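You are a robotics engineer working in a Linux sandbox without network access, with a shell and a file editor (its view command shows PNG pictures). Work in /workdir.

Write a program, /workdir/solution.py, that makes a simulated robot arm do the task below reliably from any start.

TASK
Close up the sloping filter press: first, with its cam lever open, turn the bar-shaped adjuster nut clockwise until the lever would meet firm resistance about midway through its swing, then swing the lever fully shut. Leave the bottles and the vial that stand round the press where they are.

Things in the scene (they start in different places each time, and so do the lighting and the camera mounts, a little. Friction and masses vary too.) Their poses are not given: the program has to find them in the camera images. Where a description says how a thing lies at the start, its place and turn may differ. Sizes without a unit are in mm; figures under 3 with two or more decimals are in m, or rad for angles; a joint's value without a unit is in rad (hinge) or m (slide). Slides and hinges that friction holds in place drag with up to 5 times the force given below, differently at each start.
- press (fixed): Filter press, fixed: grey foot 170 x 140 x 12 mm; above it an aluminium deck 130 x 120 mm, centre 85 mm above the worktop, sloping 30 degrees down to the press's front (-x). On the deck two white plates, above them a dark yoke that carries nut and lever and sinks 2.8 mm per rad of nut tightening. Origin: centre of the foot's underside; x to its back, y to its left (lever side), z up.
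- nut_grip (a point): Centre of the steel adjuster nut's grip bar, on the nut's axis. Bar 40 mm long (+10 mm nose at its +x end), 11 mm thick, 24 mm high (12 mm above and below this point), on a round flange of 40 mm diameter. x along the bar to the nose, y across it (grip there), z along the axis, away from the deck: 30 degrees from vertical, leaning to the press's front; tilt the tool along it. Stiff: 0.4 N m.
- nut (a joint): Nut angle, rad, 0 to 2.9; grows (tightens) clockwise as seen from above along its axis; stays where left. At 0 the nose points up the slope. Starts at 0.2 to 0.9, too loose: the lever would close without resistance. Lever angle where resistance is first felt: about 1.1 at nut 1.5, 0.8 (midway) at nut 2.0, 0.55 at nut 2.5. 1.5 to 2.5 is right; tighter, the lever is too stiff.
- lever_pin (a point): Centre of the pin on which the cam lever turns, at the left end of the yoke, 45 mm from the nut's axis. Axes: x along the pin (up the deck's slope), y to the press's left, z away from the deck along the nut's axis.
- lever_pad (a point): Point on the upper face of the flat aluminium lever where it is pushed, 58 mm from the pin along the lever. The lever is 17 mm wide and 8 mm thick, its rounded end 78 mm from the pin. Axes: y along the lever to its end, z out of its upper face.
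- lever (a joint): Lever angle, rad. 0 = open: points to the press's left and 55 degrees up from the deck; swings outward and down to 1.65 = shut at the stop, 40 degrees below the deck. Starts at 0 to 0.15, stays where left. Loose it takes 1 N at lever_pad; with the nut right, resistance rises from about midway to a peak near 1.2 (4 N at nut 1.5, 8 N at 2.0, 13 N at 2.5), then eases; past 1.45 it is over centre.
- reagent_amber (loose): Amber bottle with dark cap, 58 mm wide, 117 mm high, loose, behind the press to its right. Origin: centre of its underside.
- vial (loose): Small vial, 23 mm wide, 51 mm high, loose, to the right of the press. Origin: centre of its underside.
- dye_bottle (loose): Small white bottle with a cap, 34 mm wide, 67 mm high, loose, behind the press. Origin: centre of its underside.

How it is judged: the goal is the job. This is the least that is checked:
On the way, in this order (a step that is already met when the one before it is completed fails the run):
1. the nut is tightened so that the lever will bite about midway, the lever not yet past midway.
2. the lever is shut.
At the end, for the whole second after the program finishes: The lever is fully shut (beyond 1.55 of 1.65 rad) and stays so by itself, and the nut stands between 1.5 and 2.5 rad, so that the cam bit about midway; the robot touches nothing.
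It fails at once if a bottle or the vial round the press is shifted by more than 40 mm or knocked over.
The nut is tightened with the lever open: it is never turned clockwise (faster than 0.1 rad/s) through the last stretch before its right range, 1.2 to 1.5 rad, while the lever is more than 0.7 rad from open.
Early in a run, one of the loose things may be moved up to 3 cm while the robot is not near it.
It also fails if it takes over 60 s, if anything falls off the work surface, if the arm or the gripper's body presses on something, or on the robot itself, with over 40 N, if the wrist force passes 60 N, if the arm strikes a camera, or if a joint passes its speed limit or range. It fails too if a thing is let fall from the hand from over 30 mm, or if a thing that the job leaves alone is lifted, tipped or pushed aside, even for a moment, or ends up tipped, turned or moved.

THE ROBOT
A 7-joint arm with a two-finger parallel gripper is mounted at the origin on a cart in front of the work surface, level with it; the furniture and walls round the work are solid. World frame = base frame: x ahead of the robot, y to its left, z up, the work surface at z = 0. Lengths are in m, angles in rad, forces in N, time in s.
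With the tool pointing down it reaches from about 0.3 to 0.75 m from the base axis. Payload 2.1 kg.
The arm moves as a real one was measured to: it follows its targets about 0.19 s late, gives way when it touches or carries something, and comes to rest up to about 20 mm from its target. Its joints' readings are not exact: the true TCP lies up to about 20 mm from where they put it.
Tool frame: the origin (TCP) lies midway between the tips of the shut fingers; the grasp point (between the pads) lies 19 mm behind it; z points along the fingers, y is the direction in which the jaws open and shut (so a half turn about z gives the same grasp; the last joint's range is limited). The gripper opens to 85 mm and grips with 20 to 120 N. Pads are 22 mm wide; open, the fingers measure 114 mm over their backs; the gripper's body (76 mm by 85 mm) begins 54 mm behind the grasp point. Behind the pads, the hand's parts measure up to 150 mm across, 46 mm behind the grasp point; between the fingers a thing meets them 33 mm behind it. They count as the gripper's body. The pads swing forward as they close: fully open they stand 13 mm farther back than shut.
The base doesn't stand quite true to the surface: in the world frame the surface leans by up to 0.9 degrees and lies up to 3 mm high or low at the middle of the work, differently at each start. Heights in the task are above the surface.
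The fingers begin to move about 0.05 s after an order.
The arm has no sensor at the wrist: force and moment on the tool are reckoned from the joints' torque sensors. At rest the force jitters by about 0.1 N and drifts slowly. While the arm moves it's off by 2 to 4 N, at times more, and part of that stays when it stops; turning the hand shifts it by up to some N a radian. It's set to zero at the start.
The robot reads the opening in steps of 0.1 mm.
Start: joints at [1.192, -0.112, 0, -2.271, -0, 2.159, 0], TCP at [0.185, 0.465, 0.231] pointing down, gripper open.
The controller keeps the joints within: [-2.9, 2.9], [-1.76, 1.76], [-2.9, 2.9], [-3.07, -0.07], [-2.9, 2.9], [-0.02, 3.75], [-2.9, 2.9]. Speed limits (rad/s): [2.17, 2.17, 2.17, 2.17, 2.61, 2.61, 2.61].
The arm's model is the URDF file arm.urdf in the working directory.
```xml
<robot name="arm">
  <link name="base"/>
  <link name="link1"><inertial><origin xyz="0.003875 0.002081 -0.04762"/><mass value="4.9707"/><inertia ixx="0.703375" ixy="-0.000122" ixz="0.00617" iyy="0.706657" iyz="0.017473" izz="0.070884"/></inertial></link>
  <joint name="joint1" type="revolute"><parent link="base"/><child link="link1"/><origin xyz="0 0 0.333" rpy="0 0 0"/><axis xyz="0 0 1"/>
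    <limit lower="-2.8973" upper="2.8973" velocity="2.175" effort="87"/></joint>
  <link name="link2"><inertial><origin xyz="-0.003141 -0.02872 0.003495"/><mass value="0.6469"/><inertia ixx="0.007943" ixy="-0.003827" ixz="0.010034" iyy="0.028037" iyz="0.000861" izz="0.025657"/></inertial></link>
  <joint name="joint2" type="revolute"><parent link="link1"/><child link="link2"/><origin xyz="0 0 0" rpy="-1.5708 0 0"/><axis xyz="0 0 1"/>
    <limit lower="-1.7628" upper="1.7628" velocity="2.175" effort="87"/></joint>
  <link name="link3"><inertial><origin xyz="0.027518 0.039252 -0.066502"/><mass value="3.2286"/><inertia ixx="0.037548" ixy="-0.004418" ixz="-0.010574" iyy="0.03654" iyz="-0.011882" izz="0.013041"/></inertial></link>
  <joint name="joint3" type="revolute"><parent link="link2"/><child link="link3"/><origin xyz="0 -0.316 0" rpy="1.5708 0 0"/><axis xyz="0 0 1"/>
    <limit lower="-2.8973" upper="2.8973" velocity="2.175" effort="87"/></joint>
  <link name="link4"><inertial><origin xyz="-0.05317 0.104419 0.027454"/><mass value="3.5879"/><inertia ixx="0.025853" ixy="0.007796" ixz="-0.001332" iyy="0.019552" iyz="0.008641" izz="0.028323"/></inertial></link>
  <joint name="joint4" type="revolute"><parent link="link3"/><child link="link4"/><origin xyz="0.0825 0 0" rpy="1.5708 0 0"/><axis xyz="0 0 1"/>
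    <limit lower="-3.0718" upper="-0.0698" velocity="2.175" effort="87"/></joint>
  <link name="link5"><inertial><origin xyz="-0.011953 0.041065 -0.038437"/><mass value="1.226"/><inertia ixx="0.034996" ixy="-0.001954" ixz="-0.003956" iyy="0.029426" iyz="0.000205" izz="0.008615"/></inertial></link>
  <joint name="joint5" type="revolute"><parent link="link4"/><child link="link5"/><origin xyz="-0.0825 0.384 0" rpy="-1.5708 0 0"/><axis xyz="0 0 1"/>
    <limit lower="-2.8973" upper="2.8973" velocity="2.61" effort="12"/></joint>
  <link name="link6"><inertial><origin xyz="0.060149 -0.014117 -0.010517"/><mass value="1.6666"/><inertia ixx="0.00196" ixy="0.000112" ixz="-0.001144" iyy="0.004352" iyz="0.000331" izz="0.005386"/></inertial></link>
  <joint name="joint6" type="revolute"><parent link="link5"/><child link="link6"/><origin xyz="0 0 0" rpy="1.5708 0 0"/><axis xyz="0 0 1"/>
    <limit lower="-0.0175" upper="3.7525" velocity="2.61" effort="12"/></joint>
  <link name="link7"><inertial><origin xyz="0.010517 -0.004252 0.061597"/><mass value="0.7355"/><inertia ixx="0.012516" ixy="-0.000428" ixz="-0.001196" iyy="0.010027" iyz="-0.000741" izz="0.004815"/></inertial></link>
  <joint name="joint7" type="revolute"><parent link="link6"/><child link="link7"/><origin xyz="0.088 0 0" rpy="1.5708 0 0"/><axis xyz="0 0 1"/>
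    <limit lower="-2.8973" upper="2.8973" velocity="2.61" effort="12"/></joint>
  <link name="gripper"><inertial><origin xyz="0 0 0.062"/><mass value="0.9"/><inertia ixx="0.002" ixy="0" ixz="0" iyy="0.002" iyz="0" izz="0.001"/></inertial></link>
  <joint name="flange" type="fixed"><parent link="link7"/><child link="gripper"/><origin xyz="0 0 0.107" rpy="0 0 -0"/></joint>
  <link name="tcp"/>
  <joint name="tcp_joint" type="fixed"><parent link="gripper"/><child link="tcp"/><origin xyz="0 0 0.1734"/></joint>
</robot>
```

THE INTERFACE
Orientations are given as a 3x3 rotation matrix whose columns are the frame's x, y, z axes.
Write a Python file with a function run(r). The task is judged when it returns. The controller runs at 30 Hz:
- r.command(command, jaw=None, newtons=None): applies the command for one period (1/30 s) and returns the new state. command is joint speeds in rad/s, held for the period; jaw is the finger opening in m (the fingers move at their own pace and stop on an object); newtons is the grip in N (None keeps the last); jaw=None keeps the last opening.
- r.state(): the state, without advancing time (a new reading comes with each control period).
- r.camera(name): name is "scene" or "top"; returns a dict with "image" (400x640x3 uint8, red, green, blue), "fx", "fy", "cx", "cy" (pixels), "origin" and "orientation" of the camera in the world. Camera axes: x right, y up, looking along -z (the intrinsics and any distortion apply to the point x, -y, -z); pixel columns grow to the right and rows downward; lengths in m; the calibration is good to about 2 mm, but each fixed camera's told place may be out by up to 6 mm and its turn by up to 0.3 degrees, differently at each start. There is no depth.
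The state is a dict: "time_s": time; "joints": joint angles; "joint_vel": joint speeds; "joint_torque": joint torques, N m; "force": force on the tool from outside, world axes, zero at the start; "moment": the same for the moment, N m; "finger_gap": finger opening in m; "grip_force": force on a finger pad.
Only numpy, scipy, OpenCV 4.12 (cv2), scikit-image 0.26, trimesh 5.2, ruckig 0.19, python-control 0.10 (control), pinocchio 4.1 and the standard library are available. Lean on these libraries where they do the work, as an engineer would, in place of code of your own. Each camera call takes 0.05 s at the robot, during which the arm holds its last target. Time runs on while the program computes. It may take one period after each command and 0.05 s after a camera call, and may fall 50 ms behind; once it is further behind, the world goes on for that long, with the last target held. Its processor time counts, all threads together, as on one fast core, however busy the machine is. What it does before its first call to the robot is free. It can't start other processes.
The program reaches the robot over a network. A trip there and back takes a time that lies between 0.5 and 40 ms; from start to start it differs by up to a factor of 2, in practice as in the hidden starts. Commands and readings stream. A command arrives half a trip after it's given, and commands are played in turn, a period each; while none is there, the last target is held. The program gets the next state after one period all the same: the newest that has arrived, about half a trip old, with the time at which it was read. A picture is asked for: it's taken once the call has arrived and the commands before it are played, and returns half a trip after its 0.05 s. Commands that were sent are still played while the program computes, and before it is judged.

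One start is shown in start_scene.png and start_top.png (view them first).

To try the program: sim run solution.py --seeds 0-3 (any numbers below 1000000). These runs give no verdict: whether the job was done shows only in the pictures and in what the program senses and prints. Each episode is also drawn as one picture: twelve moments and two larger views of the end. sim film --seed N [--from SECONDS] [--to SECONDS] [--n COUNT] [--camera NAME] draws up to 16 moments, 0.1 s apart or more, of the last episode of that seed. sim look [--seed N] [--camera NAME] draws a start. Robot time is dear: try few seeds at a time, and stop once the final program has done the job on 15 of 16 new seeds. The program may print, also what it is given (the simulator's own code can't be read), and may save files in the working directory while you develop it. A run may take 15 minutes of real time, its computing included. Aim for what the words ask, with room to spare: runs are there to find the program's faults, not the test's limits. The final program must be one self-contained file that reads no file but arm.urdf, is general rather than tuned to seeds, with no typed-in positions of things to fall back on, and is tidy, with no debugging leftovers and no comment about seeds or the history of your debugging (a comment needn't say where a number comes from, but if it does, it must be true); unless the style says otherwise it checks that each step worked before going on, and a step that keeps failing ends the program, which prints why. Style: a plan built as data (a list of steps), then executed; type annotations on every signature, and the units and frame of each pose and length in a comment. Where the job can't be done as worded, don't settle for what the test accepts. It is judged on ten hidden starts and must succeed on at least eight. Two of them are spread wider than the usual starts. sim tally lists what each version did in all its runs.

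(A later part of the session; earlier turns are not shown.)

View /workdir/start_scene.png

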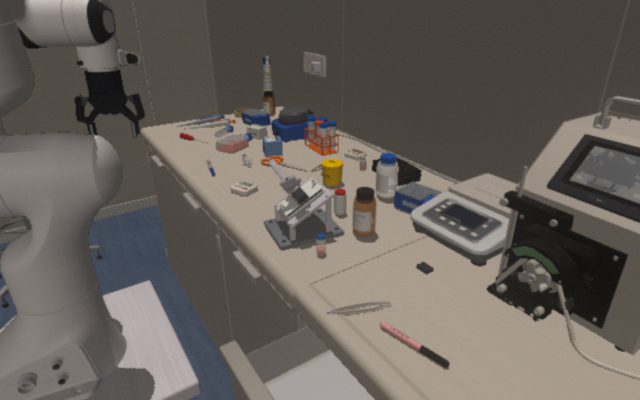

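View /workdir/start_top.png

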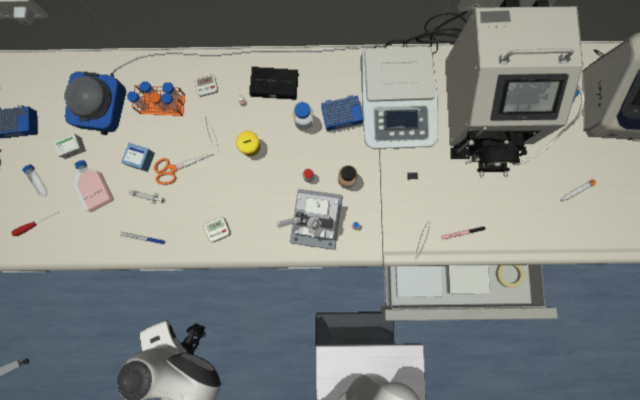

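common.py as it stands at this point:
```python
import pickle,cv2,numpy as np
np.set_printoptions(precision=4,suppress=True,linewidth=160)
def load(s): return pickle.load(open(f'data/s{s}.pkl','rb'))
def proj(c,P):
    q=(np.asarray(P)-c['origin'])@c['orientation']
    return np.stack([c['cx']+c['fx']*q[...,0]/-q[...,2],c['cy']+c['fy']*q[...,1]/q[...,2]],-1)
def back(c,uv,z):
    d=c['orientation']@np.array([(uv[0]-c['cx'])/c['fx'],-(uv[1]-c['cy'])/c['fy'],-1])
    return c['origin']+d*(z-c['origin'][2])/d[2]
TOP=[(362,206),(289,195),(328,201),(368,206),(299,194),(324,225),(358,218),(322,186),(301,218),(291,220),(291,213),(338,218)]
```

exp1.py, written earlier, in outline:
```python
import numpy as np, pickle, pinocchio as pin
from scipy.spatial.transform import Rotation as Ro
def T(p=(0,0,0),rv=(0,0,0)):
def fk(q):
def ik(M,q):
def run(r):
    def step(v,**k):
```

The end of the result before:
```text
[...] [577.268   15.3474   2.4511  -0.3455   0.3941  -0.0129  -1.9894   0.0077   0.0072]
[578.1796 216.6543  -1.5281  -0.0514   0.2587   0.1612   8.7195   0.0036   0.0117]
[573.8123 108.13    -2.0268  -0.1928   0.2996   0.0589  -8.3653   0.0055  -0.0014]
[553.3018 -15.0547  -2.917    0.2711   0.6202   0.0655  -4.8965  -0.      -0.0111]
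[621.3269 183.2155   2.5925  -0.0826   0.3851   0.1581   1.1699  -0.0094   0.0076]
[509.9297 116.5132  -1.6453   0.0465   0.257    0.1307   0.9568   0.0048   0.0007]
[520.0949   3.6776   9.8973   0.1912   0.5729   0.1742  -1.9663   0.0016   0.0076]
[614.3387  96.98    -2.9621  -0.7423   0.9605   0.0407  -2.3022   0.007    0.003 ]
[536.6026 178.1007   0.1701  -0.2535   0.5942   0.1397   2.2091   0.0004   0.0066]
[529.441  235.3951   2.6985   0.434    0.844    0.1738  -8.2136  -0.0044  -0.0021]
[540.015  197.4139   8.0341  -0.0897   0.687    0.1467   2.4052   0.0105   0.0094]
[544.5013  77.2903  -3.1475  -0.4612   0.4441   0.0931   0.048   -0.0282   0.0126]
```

```bash
cd /workdir; cat > p1.py <<'E'
"""Close up the sloping filter press: tighten the adjuster nut, then shut the cam lever.

Units are m, rad, s and N throughout; a pose is a 4x4 homogeneous matrix. Frames:
  world  the robot's base frame, as the cameras see it
  press  centre of the foot's underside; x to the back, y to the lever side, z up
  deck   centre of the deck's face; x up the slope, y to the lever side, z along the nut's axis
  tool   between the tips of the shut fingers; z along the fingers, y along the jaws' travel
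"""
from collections import deque
from dataclasses import dataclass, field, replace
from itertools import product
from typing import Any, Callable

import cv2
import numpy as np
import pinocchio as pin
from scipy import ndimage, optimize

Array = np.ndarray

# The press. Heights are along z of the deck frame, in m, with the nut at 0.
SLOPE = np.radians(30)
DECK_HEIGHT = 0.085  # m, press frame
GRIP_HEIGHT = 0.061
PIN_HEIGHT = 0.034
PIN_SIDE = 0.045  # m, along y of the deck frame
YOKE_SINK = 0.0028  # m per rad of nut
BAR_THICKNESS = 0.011  # m
NUT_START = (0.2, 0.9)  # rad
NUT_GOAL = 2.0  # rad: the cam bites midway
LEVER_RISE = np.radians(55)  # of the open lever above the deck
LEVER_START = (0.0, 0.15)  # rad
LEVER_STOP = 1.65  # rad
LEVER_HALF_THICKNESS = 0.004  # m

# The robot.
PERIOD = 1 / 30  # s
LAG_PERIODS = 5  # by which the arm trails its target
PAD_HALF_WIDTH = 0.011  # m, along x of the tool frame
JAW_OPEN = 0.085  # m
CAMERAS = ("scene", "top")


class StepFailed(Exception):
    """A step's own check did not pass."""


# ---------------------------------------------------------------- geometry

def frame(place: Any = (0, 0, 0), turn: Any = (0, 0, 0)) -> Array:
    """Pose from a translation (m) and a rotation vector (rad), both in the parent frame."""
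    pose = np.eye(4)
    pose[:3, :3] = pin.exp3(np.array(turn, float))
    pose[:3, 3] = place
    return pose


def carry(pose: Array, points: Array) -> Array:
    """Points (m) given in a pose's own frame, expressed in its parent frame."""
    return points @ pose[:3, :3].T + pose[:3, 3]


def difference(goal: Array, pose: Array) -> Array:
    """Translation (m) and rotation vector (rad) from pose to goal, in their parent frame."""
    return np.r_[goal[:3, 3] - pose[:3, 3], pin.log3(goal[:3, :3] @ pose[:3, :3].T)]


def displaced(pose: Array, change: Array) -> Array:
    """The pose moved by a change of the kind that difference() returns."""
    moved = frame(turn=change[3:]) @ pose
    moved[:3, 3] = pose[:3, 3] + change[:3]
    return moved


def grid(reach: float, count: int, dimensions: int) -> Array:
    """Rows of a regular grid that spans -reach to reach along each axis."""
    return np.array(list(product(np.linspace(-reach, reach, count), repeat=dimensions)))


@dataclass
class Box:
    pose: Array  # world frame
    low: Array  # m, the box's own frame
    high: Array  # m, the box's own frame
    shade: float  # brightness as a share of the worktop's

    def corners(self) -> Array:
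        """The eight corners (m, world)."""
        return carry(self.pose, np.array(list(product(*zip(self.low, self.high)))))

    def edges(self) -> Array:
        """The edges cut into pieces about 4 mm long: n x 2 end points (m, world)."""
        pieces = []
        for axis in range(3):
            length = self.high[axis] - self.low[axis]
            cuts = np.linspace(self.low[axis], self.high[axis], 2 + int(length / 0.004))
            others = [i for i in range(3) if i != axis]
            for corner in product(*zip(self.low[others], self.high[others])):
                points = np.empty((len(cuts), 3))
                points[:, axis], points[:, others] = cuts, corner
                pieces.append(np.stack([points[:-1], points[1:]], axis=1))
        return carry(self.pose, np.concatenate(pieces))

    def hides(self, points: Array, eye: Array) -> Array:
        """Which of the points (m, world) the box hides from the eye (m, world)."""
        inverse = np.linalg.inv(self.pose)
        start = carry(inverse, points)
        ray = carry(inverse, eye) - start + 1e-12
        near, far = (self.low + 1e-4 - start) / ray, (self.high - 1e-4 - start) / ray
        enter, leave = np.minimum(near, far).max(axis=1), np.maximum(near, far).min(axis=1)
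        return (enter < leave) & (leave > 0)


def box_mm(pose: Array, low: Any, high: Any, shade: float = 0.0) -> Box:
    """A box between two corners given in mm in the frame of pose (world)."""
    return Box(pose, np.array(low) / 1000, np.array(high) / 1000, shade)


def hidden(boxes: list[Box], points: Array, eye: Array) -> Array:
    """Which of the points (m, world) any of the boxes hides from the eye (m, world)."""
    return np.any([box.hides(points, eye) for box in boxes], axis=0)


def visible_edges(boxes: list[Box], scenery: list[Box], eye: Array) -> Array:
    """The boxes' edge pieces (m, world) that the scenery does not hide from the eye."""
    pieces = np.concatenate([box.edges() for box in boxes])
    return pieces[~hidden(scenery, pieces.mean(axis=1), eye)]


@dataclass
class Press:
    pose: Array  # the press frame in the world
    nut: float = float(np.mean(NUT_START))  # rad
    lever: float = float(np.mean(LEVER_START))  # rad

    @property
    def deck(self) -> Array:
        """The deck frame in the world."""
        return self.pose @ frame((0, 0, DECK_HEIGHT), (0, -SLOPE, 0))

    @property
    def yoke(self) -> Array:
        """The deck frame lowered by as much as the nut has sunk the yoke (world)."""
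        return self.deck @ frame((0, 0, -YOKE_SINK * self.nut))

    def parts(self) -> dict[str, Box]:
        """The press as boxes in the world, from the bottom up."""
        deck, yoke = self.deck, self.yoke
        nut = yoke @ frame((0, 0, GRIP_HEIGHT), (0, 0, -self.nut))
        lever = yoke @ frame((0, PIN_SIDE, PIN_HEIGHT), (LEVER_RISE - self.lever, 0, 0))
        legs = {f"leg {x} {y}": box_mm(self.pose, (x - 5.5, y - 5.5, 12),
                                       (x + 5.5, y + 5.5, 78 + x * np.tan(SLOPE)), 0.6)
                for x, y in product((-48, 48), (-52.5, 52.5))}
        return {"foot": box_mm(self.pose, (-85, -70, 0), (85, 70, 12), 0.6),
                **legs,
                "deck": box_mm(deck, (-65, -60, -6), (65, 60, 0), 0.85),
                "plates": box_mm(deck, (-55, -30.5, 0), (55, 30.5, 14), 0.95),
                "yoke": box_mm(yoke, (-14, -52, 24), (14, 41, 37), 0.28),
                "nut": box_mm(nut, (-20, -5.5, -12), (20, 5.5, 12), 0.65),
                "lever": box_mm(lever, (-8.5, 0, -4), (8.5, 77, 4), 0.75)}


def hand_parts(tool: Array) -> tuple[list[Box], list[Box]]:
    """The fully open hand at a tool pose (world): its black parts, and the pale wrist."""
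    links = (((13, -102), (50, -58), 19.5, 6),  # ends (y, z), half width, half thickness:
             ((31, -108), (62, -111), 9, 7),  # mm, tool frame
             ((62, -116), (69, -59), 13.5, 6),
             ((68, -64), (48, -55), 13.5, 6))
    black = [box_mm(tool, (-30, -40, -125), (30, 40, -92))]
    pale = []
    for side in (tool, tool @ frame(turn=(0, 0, np.pi))):
        black.append(box_mm(side, (-11, 43, -52), (11, 55, -14)))
        for (y0, z0), (y1, z1), width, thickness in links:
            link = side @ frame((0, y0 / 1000, z0 / 1000), (np.arctan2(z1 - z0, y1 - y0), 0, 0))
            length = np.hypot(y1 - y0, z1 - z0)
            black.append(box_mm(link, (-width, 0, -thickness), (width, length, thickness)))
    for turn in np.arange(4) * np.pi / 4:  # four crossed slabs stand in for a cylinder
        slab = tool @ frame(turn=(0, 0, turn))
        black.append(box_mm(slab, (-37, -15, -173), (37, 15, -120)))
        pale.append(box_mm(slab, (-48, -20, -340), (48, 20, -168)))
    pale.append(box_mm(tool @ frame(turn=(0, 0, np.pi / 4)), (0, -36, -230), (92, 36, -185)))
    return black, pale


# ---------------------------------------------------------------- vision

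@dataclass
class View:
    image: Array  # red, green, blue, 0 to 255
    pose: Array  # the camera in the world
    focal: Array  # pixels
    centre: Array  # pixels

    @staticmethod
    def of(shot: dict[str, Any]) -> "View":
        pose = frame(shot["origin"])
        pose[:3, :3] = shot["orientation"]
        return View(shot["image"].astype(np.float32), pose,
                    np.array([shot["fx"], shot["fy"]]), np.array([shot["cx"], shot["cy"]]))

    @property
    def eye(self) -> Array:
        """The camera's place (m, world)."""
        return self.pose[:3, 3]

    def project(self, points: Array) -> Array:
        """Pixels (column, row) of points (m, world)."""
        local = (points - self.eye) @ self.pose[:3, :3]
        return self.centre + self.focal * (-1, 1) * local[..., :2] / local[..., 2:]

    def on_worktop(self, pixels: Array) -> Array:
        """Where the rays through pixels (column, row) meet the worktop (m, world)."""
        plane = (pixels - self.centre) / self.focal * (1, -1)
        rays = plane @ self.pose[:3, :2].T - self.pose[:3, 2]
        return self.eye - rays * self.eye[2] / rays[..., 2:]

    def shifted(self, shift: Array) -> "View":
        """The view with its camera moved along its own x and y (m)."""
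        return replace(self, pose=self.pose @ frame((*shift, 0)))

    def gradients(self, blur: float) -> Array:
        """Gradients of the log colours, three along the columns and three along the rows."""
        smooth = cv2.GaussianBlur(np.log(self.image + 15), (0, 0), blur)
        return np.dstack([cv2.Sobel(smooth, cv2.CV_32F, dx, 1 - dx, ksize=1, scale=blur / 2)
                          for dx in (1, 0)])


def sample(image: Array, pixels: Array) -> Array:
    """The image interpolated at pixels (m x n x 2: column, row)."""
    return cv2.remap(image, pixels.astype(np.float32), None, cv2.INTER_LINEAR)


def edge_match(view: View, gradients: Array, pieces: Array) -> float:
    """How well edge pieces (m, world) lie on edges in the picture, from 0 to 1."""
    ends = view.project(pieces)
    along = ends[:, 1] - ends[:, 0]
    length = np.linalg.norm(along, axis=1) + 1e-9
    slope = sample(gradients, ends.mean(axis=1)[None])[0]
    across = slope[:, :3] * along[:, 1:] - slope[:, 3:] * along[:, :1]
    contrast = np.sqrt((across ** 2).mean(axis=1)) / length
    return float(np.average(contrast / (contrast + 0.07), weights=length))


def climb(score: Callable[[Array], float], start: Array, steps: Array) -> Array:
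    """The nearest maximum of a score; steps gives the scale of each parameter."""
    simplex = np.vstack([np.zeros(len(start)), np.eye(len(start))])
    best = optimize.minimize(lambda x: -score(start + x * steps), simplex[0], method="Nelder-Mead",
                             options={"initial_simplex": simplex, "xatol": 0.05, "maxfev": 400})
    return start + best.x * steps


def press_candidates(top: View) -> list[Array]:
    """The few press poses (world) within reach whose drawn likeness best matches the top view."""
    half = 40  # pixels: half the side of the likeness
    middle = top.on_worktop(top.centre)
    grey = cv2.GaussianBlur(np.log(top.image.mean(axis=2) + 15), (0, 0), 1.5)
    rows, columns = np.indices(np.subtract(grey.shape, 2 * half)) + half
    places = top.on_worktop(np.dstack([columns, rows]))
    in_reach = (np.linalg.norm(places, axis=2) < 0.85) & (places[..., 0] > 0.3)
    yaws = np.radians(np.arange(-80, 81, 8))
    scores = []
    for yaw in yaws:
        likeness = np.zeros((2 * half + 1, 2 * half + 1), np.float32)
        for box in Press(frame(middle, (0, 0, yaw))).parts().values():
            corners = np.rint(top.project(box.corners()) - top.centre + half).astype(np.int32)
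            cv2.fillConvexPoly(likeness, cv2.convexHull(corners), float(np.log(box.shade)))
        likeness = cv2.GaussianBlur(likeness, (0, 0), 1.5)
        scores.append(cv2.matchTemplate(grey, likeness, cv2.TM_CCOEFF_NORMED))
    best, best_yaw = np.max(scores, axis=0) * in_reach, yaws[np.argmax(scores, axis=0)]
    peaks = np.argwhere((best == ndimage.maximum_filter(best, 15)) & (best > 0))
    peaks = sorted(map(tuple, peaks), key=lambda peak: -best[peak])[:4]
    return [frame(places[peak], (0, 0, best_yaw[peak])) for peak in peaks]


def press_edges(pose: Array, view: View) -> Array:
    """The edge pieces (m, press frame) that a view sees of a press at a pose (world)."""
    parts = Press(pose).parts()
    rigid = [box for name, box in parts.items() if name not in ("nut", "lever")]
    return carry(np.linalg.inv(pose), visible_edges(rigid, list(parts.values()), view.eye))


def fit_from_above(guess: Array, top: View, gradients: Array) -> tuple[float, Array]:
    """Slide and turn a guessed press pose (world) onto the top view's edges: match and pose."""
    pieces = press_edges(guess, top)

    def pose(x: Array) -> Array:
        return guess @ frame((x[0], x[1], 0), (0, 0, x[2]))

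    def score(x: Array) -> float:
        return edge_match(top, gradients, carry(pose(x), pieces))

    steps = np.array([0.004, 0.004, 0.05])  # m, m, rad
    best = climb(score, max(grid(3, 7, 3) * steps, key=score), steps / 2)
    return score(best), pose(best)


def fit_press(scene: View, top: View) -> tuple[Array, Array, float]:
    """The press's pose (world), the shift of the scene camera (m, its own x and y) that makes
    both cameras agree on that pose, and the poorer of their two matches."""
    gradients = top.gradients(1.2)
    fits = [fit_from_above(guess, top, gradients) for guess in press_candidates(top)]
    if not fits:
        raise StepFailed("nothing within reach looks like the press")
    rough = max(fits, key=lambda fit: fit[0])[1]
    from_scene, from_top = press_edges(rough, scene), press_edges(rough, top)
    gradients, placed = scene.gradients(1.2), carry(rough, from_scene)
    shift = max(grid(0.024, 21, 2), key=lambda x: edge_match(scene.shifted(x), gradients, placed))
    sharp_scene, sharp_top = scene.gradients(0.8), top.gradients(0.8)

    def pose(x: Array) -> Array:
        return rough @ frame((x[0], x[1], 0), x[2:5])

    def matches(x: Array) -> tuple[float, float]:
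        return (edge_match(scene.shifted(x[5:]), sharp_scene, carry(pose(x), from_scene)),
                edge_match(top, sharp_top, carry(pose(x), from_top)))

    def score(x: Array) -> float:
        return sum(matches(x)) - 30 * (x[2] ** 2 + x[3] ** 2)  # the worktop leans only a little

    best = climb(score, np.r_[np.zeros(5), shift], np.array([1, 1, 8, 8, 10, 1, 1]) / 1000)
    return pose(best), best[5:], min(matches(best))


def fit_joint(press: Press, joint: str, span: tuple[float, float], views: list[View]) -> float:
    """The angle (rad) within a span at which the "nut" or the "lever" best matches the views."""
    gradients = [view.gradients(0.8) for view in views]

    def score(angle: float) -> float:
        parts = replace(press, **{joint: angle}).parts()
        scenery = list(parts.values())
        return sum(edge_match(view, slope, visible_edges([parts[joint]], scenery, view.eye))
                   for view, slope in zip(views, gradients))

    return float(max(np.arange(span[0], span[1] + 0.001, 0.025), key=score))


def hand_evidence(view: View, empty: View) -> Array:
    """Per pixel: 1 where something black has come into the empty view, -1 where nothing has,
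    and 0 where the background is too dark to tell."""
    now, before = view.image.max(axis=2), empty.image.max(axis=2)
    worktop = np.percentile(before[::4, ::4], 85)
    black = np.clip((0.6 - now / worktop) / 0.3, 0, 1)
    darkened = np.clip((0.85 - (now + 5) / (before + 5)) / 0.4, 0, 1)
    telling = np.clip((before / worktop - 0.2) / 0.25, 0, 1)
    evidence = (2 * np.minimum(black, darkened) - 1) * telling
    return cv2.GaussianBlur(evidence.astype(np.float32), (0, 0), 0.8)


def hand_outline(tool: Array, view: View) -> tuple[Array, Array]:
    """Points (m, world) just inside and just outside the outline of the hand's black parts."""
    black, pale = hand_parts(tool)
    pieces = np.concatenate([box.edges() for box in black])
    points = pieces.mean(axis=1)
    rays = points - view.eye
    normals = np.cross(pieces[:, 1] - pieces[:, 0], rays)
    normals *= 0.0025 / np.linalg.norm(normals, axis=1, keepdims=True)
    inside = np.vstack([points - normals, points + normals])
    outside = np.vstack([points + normals, points - normals])
    keep = ~hidden(black + pale, 2 * outside - view.eye, view.eye)
    inside, outside = inside[keep], outside[keep]
    keep = hidden(black, 2 * inside - view.eye, view.eye) & ~hidden(pale, inside, view.eye)
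    return inside[keep], outside[keep]


def fit_hand(sightings: list[tuple[Array, View, View]]) -> tuple[Array, float]:
    """How far the hand stands from where it is thought to be (m, world), and the match (up to 1).
    Each sighting is the supposed tool pose (world), a view, and that view without the hand."""
    clues = [(view, hand_evidence(view, empty), *hand_outline(tool, view))
             for tool, view, empty in sightings]
    count = sum(len(inside) for _, _, inside, _ in clues)

    def scores(offsets: Array) -> Array:
        return sum((sample(evidence, view.project(inside + offsets[:, None]))
                    - sample(evidence, view.project(outside + offsets[:, None]))).sum(axis=1)
                   for view, evidence, inside, outside in clues if len(inside)) / (2 * count)

    best = np.zeros(3)
    for reach, points in ((0.036, 17), (0.005, 7), (0.0015, 7)):
        offsets = best + grid(reach, points, 3)
        best = offsets[np.argmax(scores(offsets))]
    return best, float(scores(best[None])[0])
E
cat > t1.py <<'E'
from common import *
import p1 as S,time
from exp1 import fk
g,X=pickle.load(open('geo.pkl','rb'))
for k in range(11,-1,-1):
    d=load(k);t=time.process_time();sc,tp=S.View.of(d['scene']),S.View.of(d['top'])
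    P,sh,m=S.fit_press(sc,tp);sc=sc.shifted(sh);p=S.Press(P)
    n=S.fit_joint(p,'nut',(0,1.2),[sc,tp]);p.nut=n;l=S.fit_joint(p,'lever',(-.1,.3),[sc,tp]);t=time.process_time()-t
    print(k,P[:2,3]*1000-X[k][:2],S.pin.log3(P[:3,:3])-[0,0,X[k][3]/100],sh*1000,round(m,2),round(n,2),[round(S.fit_joint(p,'nut',(0,3.1),[v]),2) for v in(sc,tp)],round(l,2),round(S.fit_joint(p,'lever',(-.1,1.8),[tp]),2),round(t,2))
log,pics=pickle.load(open('exp1.pkl','rb'));ims=[]
for i in(0,5,6):
    s,a,b=pics[i];T=fk(s['joints']);V=[S.View.of(a).shifted(sh),S.View.of(b)];t=time.process_time()
    o,m=S.fit_hand([(T,V[0],sc),(T,V[1],tp)]);print(o*1000,m,time.process_time()-t);T[:3,3]+=o;col=[]
    for v,e in zip(V,(sc,tp)):
        u,w=v.project(S.carry(T,np.array([0,0,-.07]))).astype(int);h=50
        for im in(v.image[:,:,::-1],np.dstack([S.hand_evidence(v,e)*100+128]*3)):
            im=cv2.resize(im[w-h:w+h,u-h:u+h].astype(np.uint8),(480,480),interpolation=cv2.INTER_CUBIC)
            for q in (v.project(np.mean(S.hand_outline(T,v),0))-[u-h,w-h]+.5)*240/h:cv2.circle(im,tuple(q.astype(int)),1,(0,0,255),-1)
            col.append(im)
    ims.append(np.hstack(col))
cv2.imwrite('/tmp/a.png',np.vstack(ims))
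E
OMP_NUM_THREADS=1 python t1.py
```

View /tmp/a.png

```text
11 [0.0089 1.9665] [-0.0069  0.0041  0.0123] [-1.5284  5.3464] 0.44 0.88 [2.65, 1.8] 0.1 0.1 0.91
10 [1.3027 0.0345] [0.004  0.0058 0.0013] [-1.5171 -6.7701] 0.46 0.8 [0.6, 1.28] 0.12 0.15 0.9
9 [-0.5001  1.8163] [-0.0024  0.0017 -0.0012] [ 7.1076 -1.8769] 0.46 0.78 [0.68, 1.7] 0.17 0.12 0.91
8 [0.1519 0.289 ] [-0.0015  0.0032 -0.0005] [-2.5006  0.0374] 0.51 0.95 [0.48, 1.78] 0.12 0.15 0.88
7 [-0.1277 -0.1022] [ 0.0021  0.0036 -0.006 ] [1.417  3.2127] 0.52 1.0 [1.0, 2.27] -0.0 -0.0 0.86
6 [0.7691 0.0355] [ 0.0038  0.0074 -0.0022] [ 2.5978 -8.0311] 0.43 0.58 [0.6, 0.55] 0.17 0.12 0.91
5 [-0.3262  0.2481] [ 0.0018  0.0014 -0.0032] [-0.7307  0.9525] 0.5 0.68 [0.4, 1.23] 0.27 0.35 0.83
4 [0.3457 1.102 ] [-0.0015  0.0059  0.0018] [-1.2882 -2.3074] 0.44 0.4 [0.43, 1.78] 0.17 0.12 0.84
3 [-0.7023  0.4895] [ 0.0027 -0.0058  0.0021] [4.8177 2.1156] 0.48 0.48 [0.43, 1.07] 0.07 0.05 0.86
2 [ 0.0542 -0.1901] [ 0.0014 -0.0032 -0.0032] [8.2275 1.6744] 0.48 0.35 [0.08, 1.8] 0.02 0.02 0.9
1 [-0.148  -0.0963] [ 0.0019  0.0061 -0.0071] [-9.4069  0.8267] 0.49 0.35 [0.15, 1.2] 0.15 0.15 0.81
0 [ 1.0269 -0.0134] [ 0.0007 -0.0001  0.0042] [ 2.86   -2.1292] 0.44 0.5 [0.25, 1.73] -0.0 -0.0 0.82
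[-3.5    -5.6667 -5.    ] 0.3527875244617462 0.3425592799999997
[-2.3333 -5.6667 -7.6667] 0.3683698773384094 0.6285676000000002
[-11.1667  -3.3333  13.3333] 0.3349761962890625 0.36975130999999983
```

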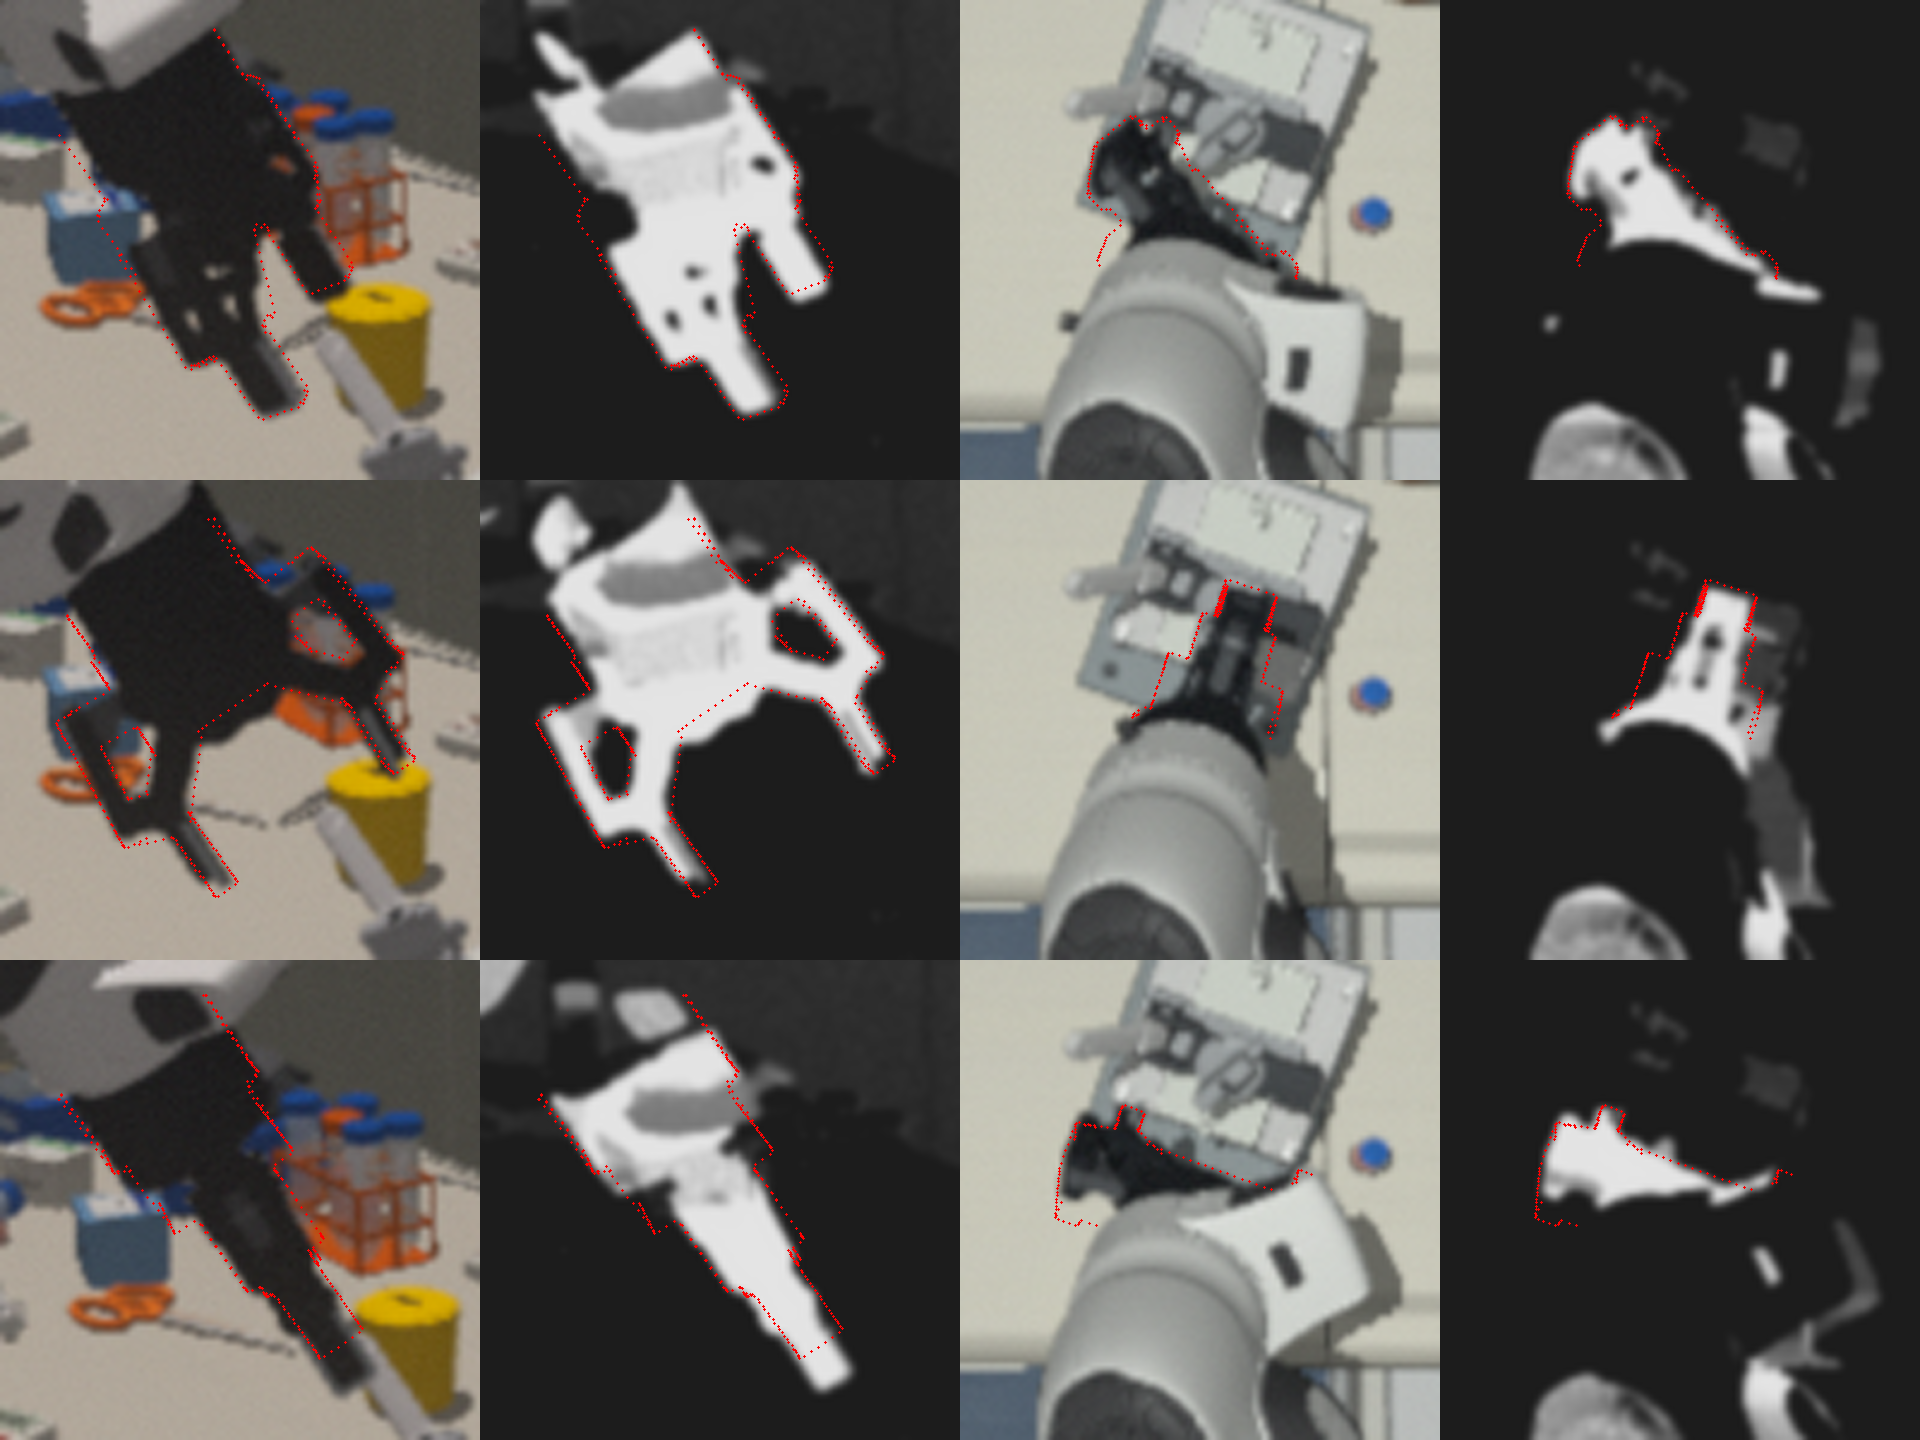

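```bash
cd /workdir; cat > tunehand.py <<'E'
from common import *
import p1 as S
from p1 import frame,box_mm
from exp1 import fk
from scipy import optimize
d=load(0);sc,tp=S.View.of(d['scene']),S.View.of(d['top']);P,sh,m=S.fit_press(sc,tp)
log,pics=pickle.load(open('exp1.pkl','rb'));C=[]
for i in(0,5,6):
    s,a,b=pics[i];T=fk(s['joints'])
    for v,e in((S.View.of(a).shifted(sh),sc),(S.View.of(b),tp)):
        u,w=v.project(S.carry(T,np.array([0,0,-.07]))).astype(int)-60
        C.append((T,v,np.array([u,w]),cv2.resize(S.hand_evidence(v,e)[w:w+120,u:u+120],None,fx=8,fy=8)))
G=dict(ox=-2.5,oy=-5.5,oz=-6.5,iw=17,it=6,dw=8,dt=7,cw=10,ct=6,fw=12,ft=6,bx=16,by=40,bz=-100,nx=15,ny=18,nz=-87,py=51,cz=-125,cr=37,wr=48)
def parts(tool,g):
    links = (((13, -102), (50, -58), g['iw'], g['it']),((31, -108), (62, -111), g['dw'], g['dt']),((62, -116), (69, -59), g['cw'], g['ct']),((68, -64), (48, -55), g['fw'], g['ft']))
    black=[box_mm(tool,(-g['bx'],-g['by'],-135),(g['bx'],g['by'],g['bz'])),box_mm(tool,(-g['nx'],-g['ny'],-125),(g['nx'],g['ny'],g['nz']))]
    for side in (tool, tool @ frame(turn=(0, 0, np.pi))):
        black.append(box_mm(side, (-11, 43, -52), (11, g['py'], -14)))
        for (y0, z0), (y1, z1), width, thickness in links:
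            link = side @ frame((0, y0 / 1000, z0 / 1000), (np.arctan2(z1 - z0, y1 - y0), 0, 0))
            black.append(box_mm(link, (-width, 0, -thickness), (width, np.hypot(y1 - y0, z1 - z0), thickness)))
    for turn in np.arange(4) * np.pi / 4:
        black.append(box_mm(tool @ frame(turn=(0, 0, turn)), (-g['cr'], -g['cr']*.41, -173), (g['cr'], g['cr']*.41, g['cz'])))
    return black
def cost(g):
    t=0
    for T,v,o,e in C:
        T=T.copy();T[:3,3]+=np.array([g['ox'],g['oy'],g['oz']])/1000;m=np.zeros(e.shape,np.uint8)
        for B,c in((parts(T,g),1),(S.hand_parts(T)[1],0)):
            for b in B:cv2.fillConvexPoly(m,cv2.convexHull(np.rint((v.project(b.corners())-o+.5)*8-.5).astype(np.int32)),c)
        t+=e[m>0].sum()/64
    return t
for st in(2,2,1,1,1,.5,.5):
    for k in G:
        G[k]=max([G[k],G[k]-st,G[k]+st],key=lambda x:cost(G|{k:x}))
print(G,cost(G))
E
OMP_NUM_THREADS=1 python tunehand.py
cat > p2.py <<'E'


# ---------------------------------------------------------------- the arm

class Kinematics:
    POSTURE = np.array([0.2, -0.3, 0.0, -2.3, 0.0, 2.5, 0.0])  # rad: preferred joint angles
    EASE = np.array([1.0, 1.0, 1.0, 1.0, 1.0, 1.0, 20.0])  # how readily each leaves it

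    def __init__(self) -> None:
        self.model = pin.buildModelFromUrdf("arm.urdf")
        self.data = self.model.createData()
        self.tcp = self.model.getFrameId("tcp")

    def forward(self, joints: Array) -> Array:
        """The tool pose (base frame) at joint angles (rad)."""
        pin.framesForwardKinematics(self.model, self.data, joints)
        return self.data.oMf[self.tcp].homogeneous.copy()

    def inverse(self, pose: Array, joints: Array, rounds: int) -> Array:
        """Joint angles (rad) for a tool pose (base frame), iterated from the given ones."""
        for _ in range(rounds):
            error = difference(pose, self.forward(joints))
            jacobian = pin.computeFrameJacobian(self.model, self.data, joints, self.tcp,
                                                pin.LOCAL_WORLD_ALIGNED)
            inverse = self.EASE[:, None] * np.linalg.pinv(jacobian * self.EASE)
            pull = 0.02 * (self.POSTURE - joints)
            change = pull + inverse @ (error - jacobian @ pull)
            joints = joints + limited(change, 0.2)
        return joints

    def margin(self, joints: Array) -> float:
        """How far (rad) the joint nearest to a limit is from it."""
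        return float(np.min([joints - self.model.lowerPositionLimit,
                             self.model.upperPositionLimit - joints]))


def limited(vector: Array, length: float) -> Array:
    """The vector, shortened to a length if it is longer."""
    return vector * length / max(length, float(np.linalg.norm(vector)))
E
cat p1.py p2.py > p12.py; cat > t2.py <<'E'
from p12 import *
np.set_printoptions(precision=2,suppress=True,linewidth=170)
K=Kinematics()
for x,y,yaw in product((.46,.52,.66),(-.08,.1,.3),(-.85,-.4,0,.6)):
    D=Press(frame((x,y,0),(0,0,yaw))).deck;out=[]
    for flip in(0,-np.pi,np.pi):
        tool=lambda p,a,f=flip:D@frame(p,(0,0,-a-f))@frame(turn=(np.pi,0,0))
        q=K.inverse(tool((0,0,.14),1,0),K.POSTURE,150);q[6]+=flip;Q=[]
        for p,a in(((.03,0,.15),1.75),((0,0,.055),.2),((0,0,.05),2.2),((0,.1,0),1.57)):
            q=K.inverse(tool(p,a),q,80);Q.append(q);assert np.abs(difference(tool(p,a),K.forward(q))).max()<1e-3
        out.append((min(map(K.margin,Q)),flip,Q))
    m,f,Q=max(out,key=lambda o:o[0]);print(x,y,yaw,round(m,2),round(f),Q[0],Q[1],Q[3])
E
python t2.py
```

```text
{'ox': -5.0, 'oy': -6.0, 'oz': -2.0, 'iw': 15, 'it': 6.5, 'dw': 0.0, 'dt': 0.0, 'cw': 11, 'ct': 5, 'fw': 12.5, 'ft': 7.0, 'bx': 9.0, 'by': 38, 'bz': -92.5, 'nx': 18.5, 'ny': 23, 'nz': -79.0, 'py': 54.0, 'cz': -130.5, 'cr': 34.5, 'wr': 48} 4395.693
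0.46 -0.08 -0.85 0.28 -3 [-0.08 -0.53  0.13 -2.79 -0.61  2.52 -0.04] [-0.1  -0.21  0.02 -2.77 -1.09  2.74 -1.18] [ 0.16  0.16 -0.12 -2.45 -1.13  2.72  0.35]
0.46 -0.08 -0.4 0.09 -3 [-0.18 -0.67  0.07 -2.98 -0.3   2.8  -0.85] [-0.75 -0.3   0.64 -2.99 -0.19  3.25 -2.43] [-1.71 -0.34  1.8  -2.76 -0.32  3.3  -0.67]
0.46 -0.08 0 0.08 0 [-0.08 -0.68 -0.18 -2.99  0.03  2.83  1.47] [ 0.3  -0.27 -0.54 -2.99  0.08  3.27 -0.15] [ 0.24  0.03 -0.14 -2.92  0.13  3.48  1.53]
0.46 -0.08 0.6 0.23 0 [ 0.   -0.53 -0.44 -2.77  0.39  2.53  0.44] [ 0.13 -0.22 -0.45 -2.76  0.92  2.74 -1.55] [ 0.18 -0.16 -0.15 -2.84  1.56  2.89 -0.5 ]
0.46 0.1 -0.85 0.46 -3 [ 0.24 -0.33  0.29 -2.57 -0.56  2.28  0.35] [ 0.25 -0.1   0.2  -2.61 -0.85  2.48 -0.95] [ 0.43  0.27  0.02 -2.27 -0.91  2.48  0.47]
0.46 0.1 -0.4 0.24 -3 [ 0.14 -0.56  0.28 -2.83 -0.45  2.61 -0.23] [ 0.03 -0.22  0.25 -2.78 -1.07  2.83 -1.26] [ 0.34  0.16  0.08 -2.46 -1.21  2.73  0.35]
0.46 0.1 0 0.09 -3 [ 0.15 -0.66  0.14 -2.97 -0.17  2.82 -0.96] [-0.36 -0.28  0.65 -2.98 -0.15  3.25 -2.48] [-1.35 -0.33  1.82 -2.75 -0.33  3.31 -0.67]
0.46 0.1 0.6 0.1 0 [ 0.3  -0.63 -0.22 -2.92  0.32  2.75  0.98] [ 0.89 -0.3  -0.66 -2.88  0.85  3.13 -1.04] [ 1.9  -0.17 -1.52 -2.97  0.12  3.47  1.18]
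0.46 0.3 -0.85 0.9 -3 [ 0.6   0.08  0.3  -2.09 -0.6   1.99  0.65] [ 0.63  0.23  0.2  -2.17 -0.72  2.19 -0.78] [ 0.75  0.55  0.02 -1.8  -0.68  2.2   0.5 ]
0.46 0.3 -0.4 0.67 -3 [ 0.44 -0.15  0.39 -2.39 -0.63  2.34  0.27] [ 0.5   0.08  0.26 -2.41 -0.91  2.5  -1.04] [ 0.71  0.42  0.08 -2.04 -0.9   2.46  0.33]
0.46 0.3 0 0.45 -3 [ 0.32 -0.31  0.4  -2.62 -0.51  2.68 -0.25] [ 0.35 -0.01  0.27 -2.55 -1.09  2.81 -1.32] [ 0.64  0.31  0.12 -2.24 -1.14  2.72  0.19]
0.46 0.3 0.6 0.31 0 [ 0.5  -0.36  0.09 -2.77  0.16  2.92  1.61] [ 0.58 -0.01  0.14 -2.69  0.77  3.23 -0.45] [ 1.18  0.23 -0.26 -2.59  0.56  3.34  1.33]
0.52 -0.08 -0.85 0.46 -3 [-0.02 -0.32  0.06 -2.61 -0.7   2.53  0.03] [ 0.01 -0.05 -0.07 -2.59 -1.06  2.72 -1.2 ] [ 0.23  0.29 -0.19 -2.27 -0.98  2.72  0.22]
0.52 -0.08 -0.4 0.28 -3 [-0.17 -0.43  0.05 -2.8  -0.42  2.85 -0.74] [-0.19 -0.06 -0.08 -2.66 -1.27  3.07 -1.56] [ 0.13  0.2  -0.18 -2.42 -1.39  2.99  0.14]
0.52 -0.08 0 -0.07 0 [-0.   -0.45 -0.2  -2.83  0.07  2.9   1.48] [ 0.82 -0.14 -0.98 -2.81  0.21  3.25 -0.21] [ 2.15 -0.65 -1.83 -2.51  1.3   3.83  0.2 ]
0.52 -0.08 0.6 0.4 0 [ 0.06 -0.33 -0.41 -2.6   0.54  2.55  0.38] [ 0.04 -0.04 -0.3  -2.57  1.01  2.69 -1.56] [ 0.12 -0.01 -0.1  -2.68  1.48  2.86 -0.43]
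0.52 0.1 -0.85 0.63 -3 [ 0.26 -0.16  0.21 -2.41 -0.64  2.28  0.35] [ 0.3   0.04  0.1  -2.44 -0.87  2.47 -1.  ] [ 0.46  0.39 -0.06 -2.09 -0.83  2.47  0.35]
0.52 0.1 -0.4 0.41 -3 [ 0.11 -0.35  0.23 -2.66 -0.59  2.64 -0.18] [ 0.14 -0.05  0.1  -2.61 -1.11  2.81 -1.29] [ 0.4   0.27 -0.03 -2.3  -1.11  2.75  0.21]
0.52 0.1 0 0.26 -3 [ 0.09 -0.43  0.13 -2.81 -0.23  2.89 -0.95] [-0.08 -0.05  0.13 -2.66 -1.24  3.12 -1.66] [ 0.28  0.2   0.   -2.42 -1.47  3.    0.14]
0.52 0.1 0.6 0.33 0 [ 0.32 -0.4  -0.22 -2.74  0.46  2.78  0.85] [ 0.34 -0.06 -0.11 -2.64  1.19  2.95 -1.32] [ 0.45  0.1   0.07 -2.53  1.88  3.11 -0.38]
0.52 0.3 -0.85 1.05 -3 [ 0.62  0.2   0.2  -1.95 -0.62  2.    0.58] [ 0.64  0.33  0.11 -2.02 -0.71  2.19 -0.87] [ 0.75  0.67 -0.04 -1.61 -0.62  2.18  0.38]
0.52 0.3 -0.4 0.8 -3 [ 0.46 -0.02  0.28 -2.26 -0.69  2.35  0.22] [ 0.53  0.18  0.15 -2.27 -0.91  2.51 -1.13] [ 0.72  0.52  0.   -1.89 -0.82  2.48  0.2 ]
0.52 0.3 0 0.6 -3 [ 0.33 -0.15  0.3  -2.47 -0.61  2.69 -0.26] [ 0.41  0.11  0.14 -2.41 -1.06  2.82 -1.42] [ 0.66  0.41  0.02 -2.11 -1.03  2.75  0.03]
0.52 0.3 0.6 0.46 0 [ 0.44 -0.2   0.09 -2.61  0.24  2.92  1.47] [ 0.27  0.1   0.32 -2.56  0.46  3.19 -0.29] [ 0.94  0.3  -0.21 -2.48  0.09  3.29  1.63]
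0.66 -0.08 -0.85 0.91 -3 [ 0.15  0.09 -0.12 -2.16 -0.67  2.49 -0.02] [ 0.2   0.3  -0.24 -2.15 -0.77  2.68 -1.44] [ 0.31  0.63 -0.28 -1.78 -0.56  2.64 -0.16]
0.66 -0.08 -0.4 0.7 -3 [ 0.05 -0.01 -0.14 -2.35 -0.49  2.81 -0.66] [ 0.19  0.25 -0.33 -2.31 -0.61  3.04 -2.07] [ 0.38  0.51 -0.37 -2.07 -0.47  3.01 -0.63]
0.66 -0.08 0 0.55 0 [ 0.05 -0.02 -0.17 -2.39  0.24  2.89  1.41] [-0.13  0.24  0.06 -2.34  0.53  3.1  -0.4 ] [ 0.11  0.4  -0.06 -2.28  0.07  3.2   1.55]
0.66 -0.08 0.6 0.79 0 [-0.09  0.09 -0.19 -2.16  0.7   2.48  0.36] [-0.16  0.29 -0.06 -2.14  0.9   2.64 -1.37] [-0.08  0.29  0.08 -2.29  1.14  2.85 -0.1 ]
0.66 0.1 -0.85 1.03 -3 [ 0.38  0.2  -0.01 -1.98 -0.65  2.26  0.23] [ 0.41  0.37 -0.1  -2.   -0.73  2.45 -1.22] [ 0.49  0.73 -0.19 -1.56 -0.55  2.39  0.03]
0.66 0.1 -0.4 0.83 -3 [ 0.25  0.05  0.01 -2.24 -0.66  2.62 -0.22] [ 0.33  0.27 -0.14 -2.2  -0.85  2.8  -1.58] [ 0.5   0.57 -0.2  -1.88 -0.68  2.75 -0.23]
0.66 0.1 0 0.51 -3 [ 0.17 -0.01 -0.02 -2.38 -0.3   2.88 -0.96] [ 0.32  0.25 -0.2  -2.34 -0.42  3.1  -2.39] [ 0.59  0.48 -0.32 -2.13 -0.42  3.08 -0.81]
0.66 0.1 0.6 0.61 0 [ 0.13  0.02 -0.05 -2.28  0.62  2.7   0.72] [ 0.03  0.26  0.11 -2.23  0.86  2.87 -1.06] [-0.07  0.37  0.43 -2.3   0.79  3.14  0.48]
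0.66 0.3 -0.85 0.62 -3 [ 0.68  0.51 -0.02 -1.5  -0.56  1.98  0.36] [ 0.68  0.62 -0.07 -1.57 -0.59  2.16 -1.13] [ 0.7   1.15 -0.19 -0.8  -0.38  1.96  0.04]
0.66 0.3 -0.4 0.94 -3 [ 0.55  0.29  0.05 -1.88 -0.66  2.36  0.03] [ 0.59  0.46 -0.05 -1.88 -0.73  2.53 -1.42] [ 0.71  0.83 -0.13 -1.4  -0.55  2.43 -0.16]
0.66 0.3 0 0.9 -3 [ 0.43  0.17  0.06 -2.09 -0.57  2.67 -0.44] [ 0.53  0.39 -0.09 -2.05 -0.7   2.84 -1.85] [ 0.69  0.67 -0.13 -1.72 -0.59  2.77 -0.45]
0.66 0.3 0.6 0.64 0 [ 0.27  0.14  0.14 -2.18  0.25  2.83  1.34] [ 0.22  0.38  0.21 -2.14  0.21  3.02 -0.21] [ 0.49  0.51  0.07 -2.08 -0.07  3.11  1.57]
```

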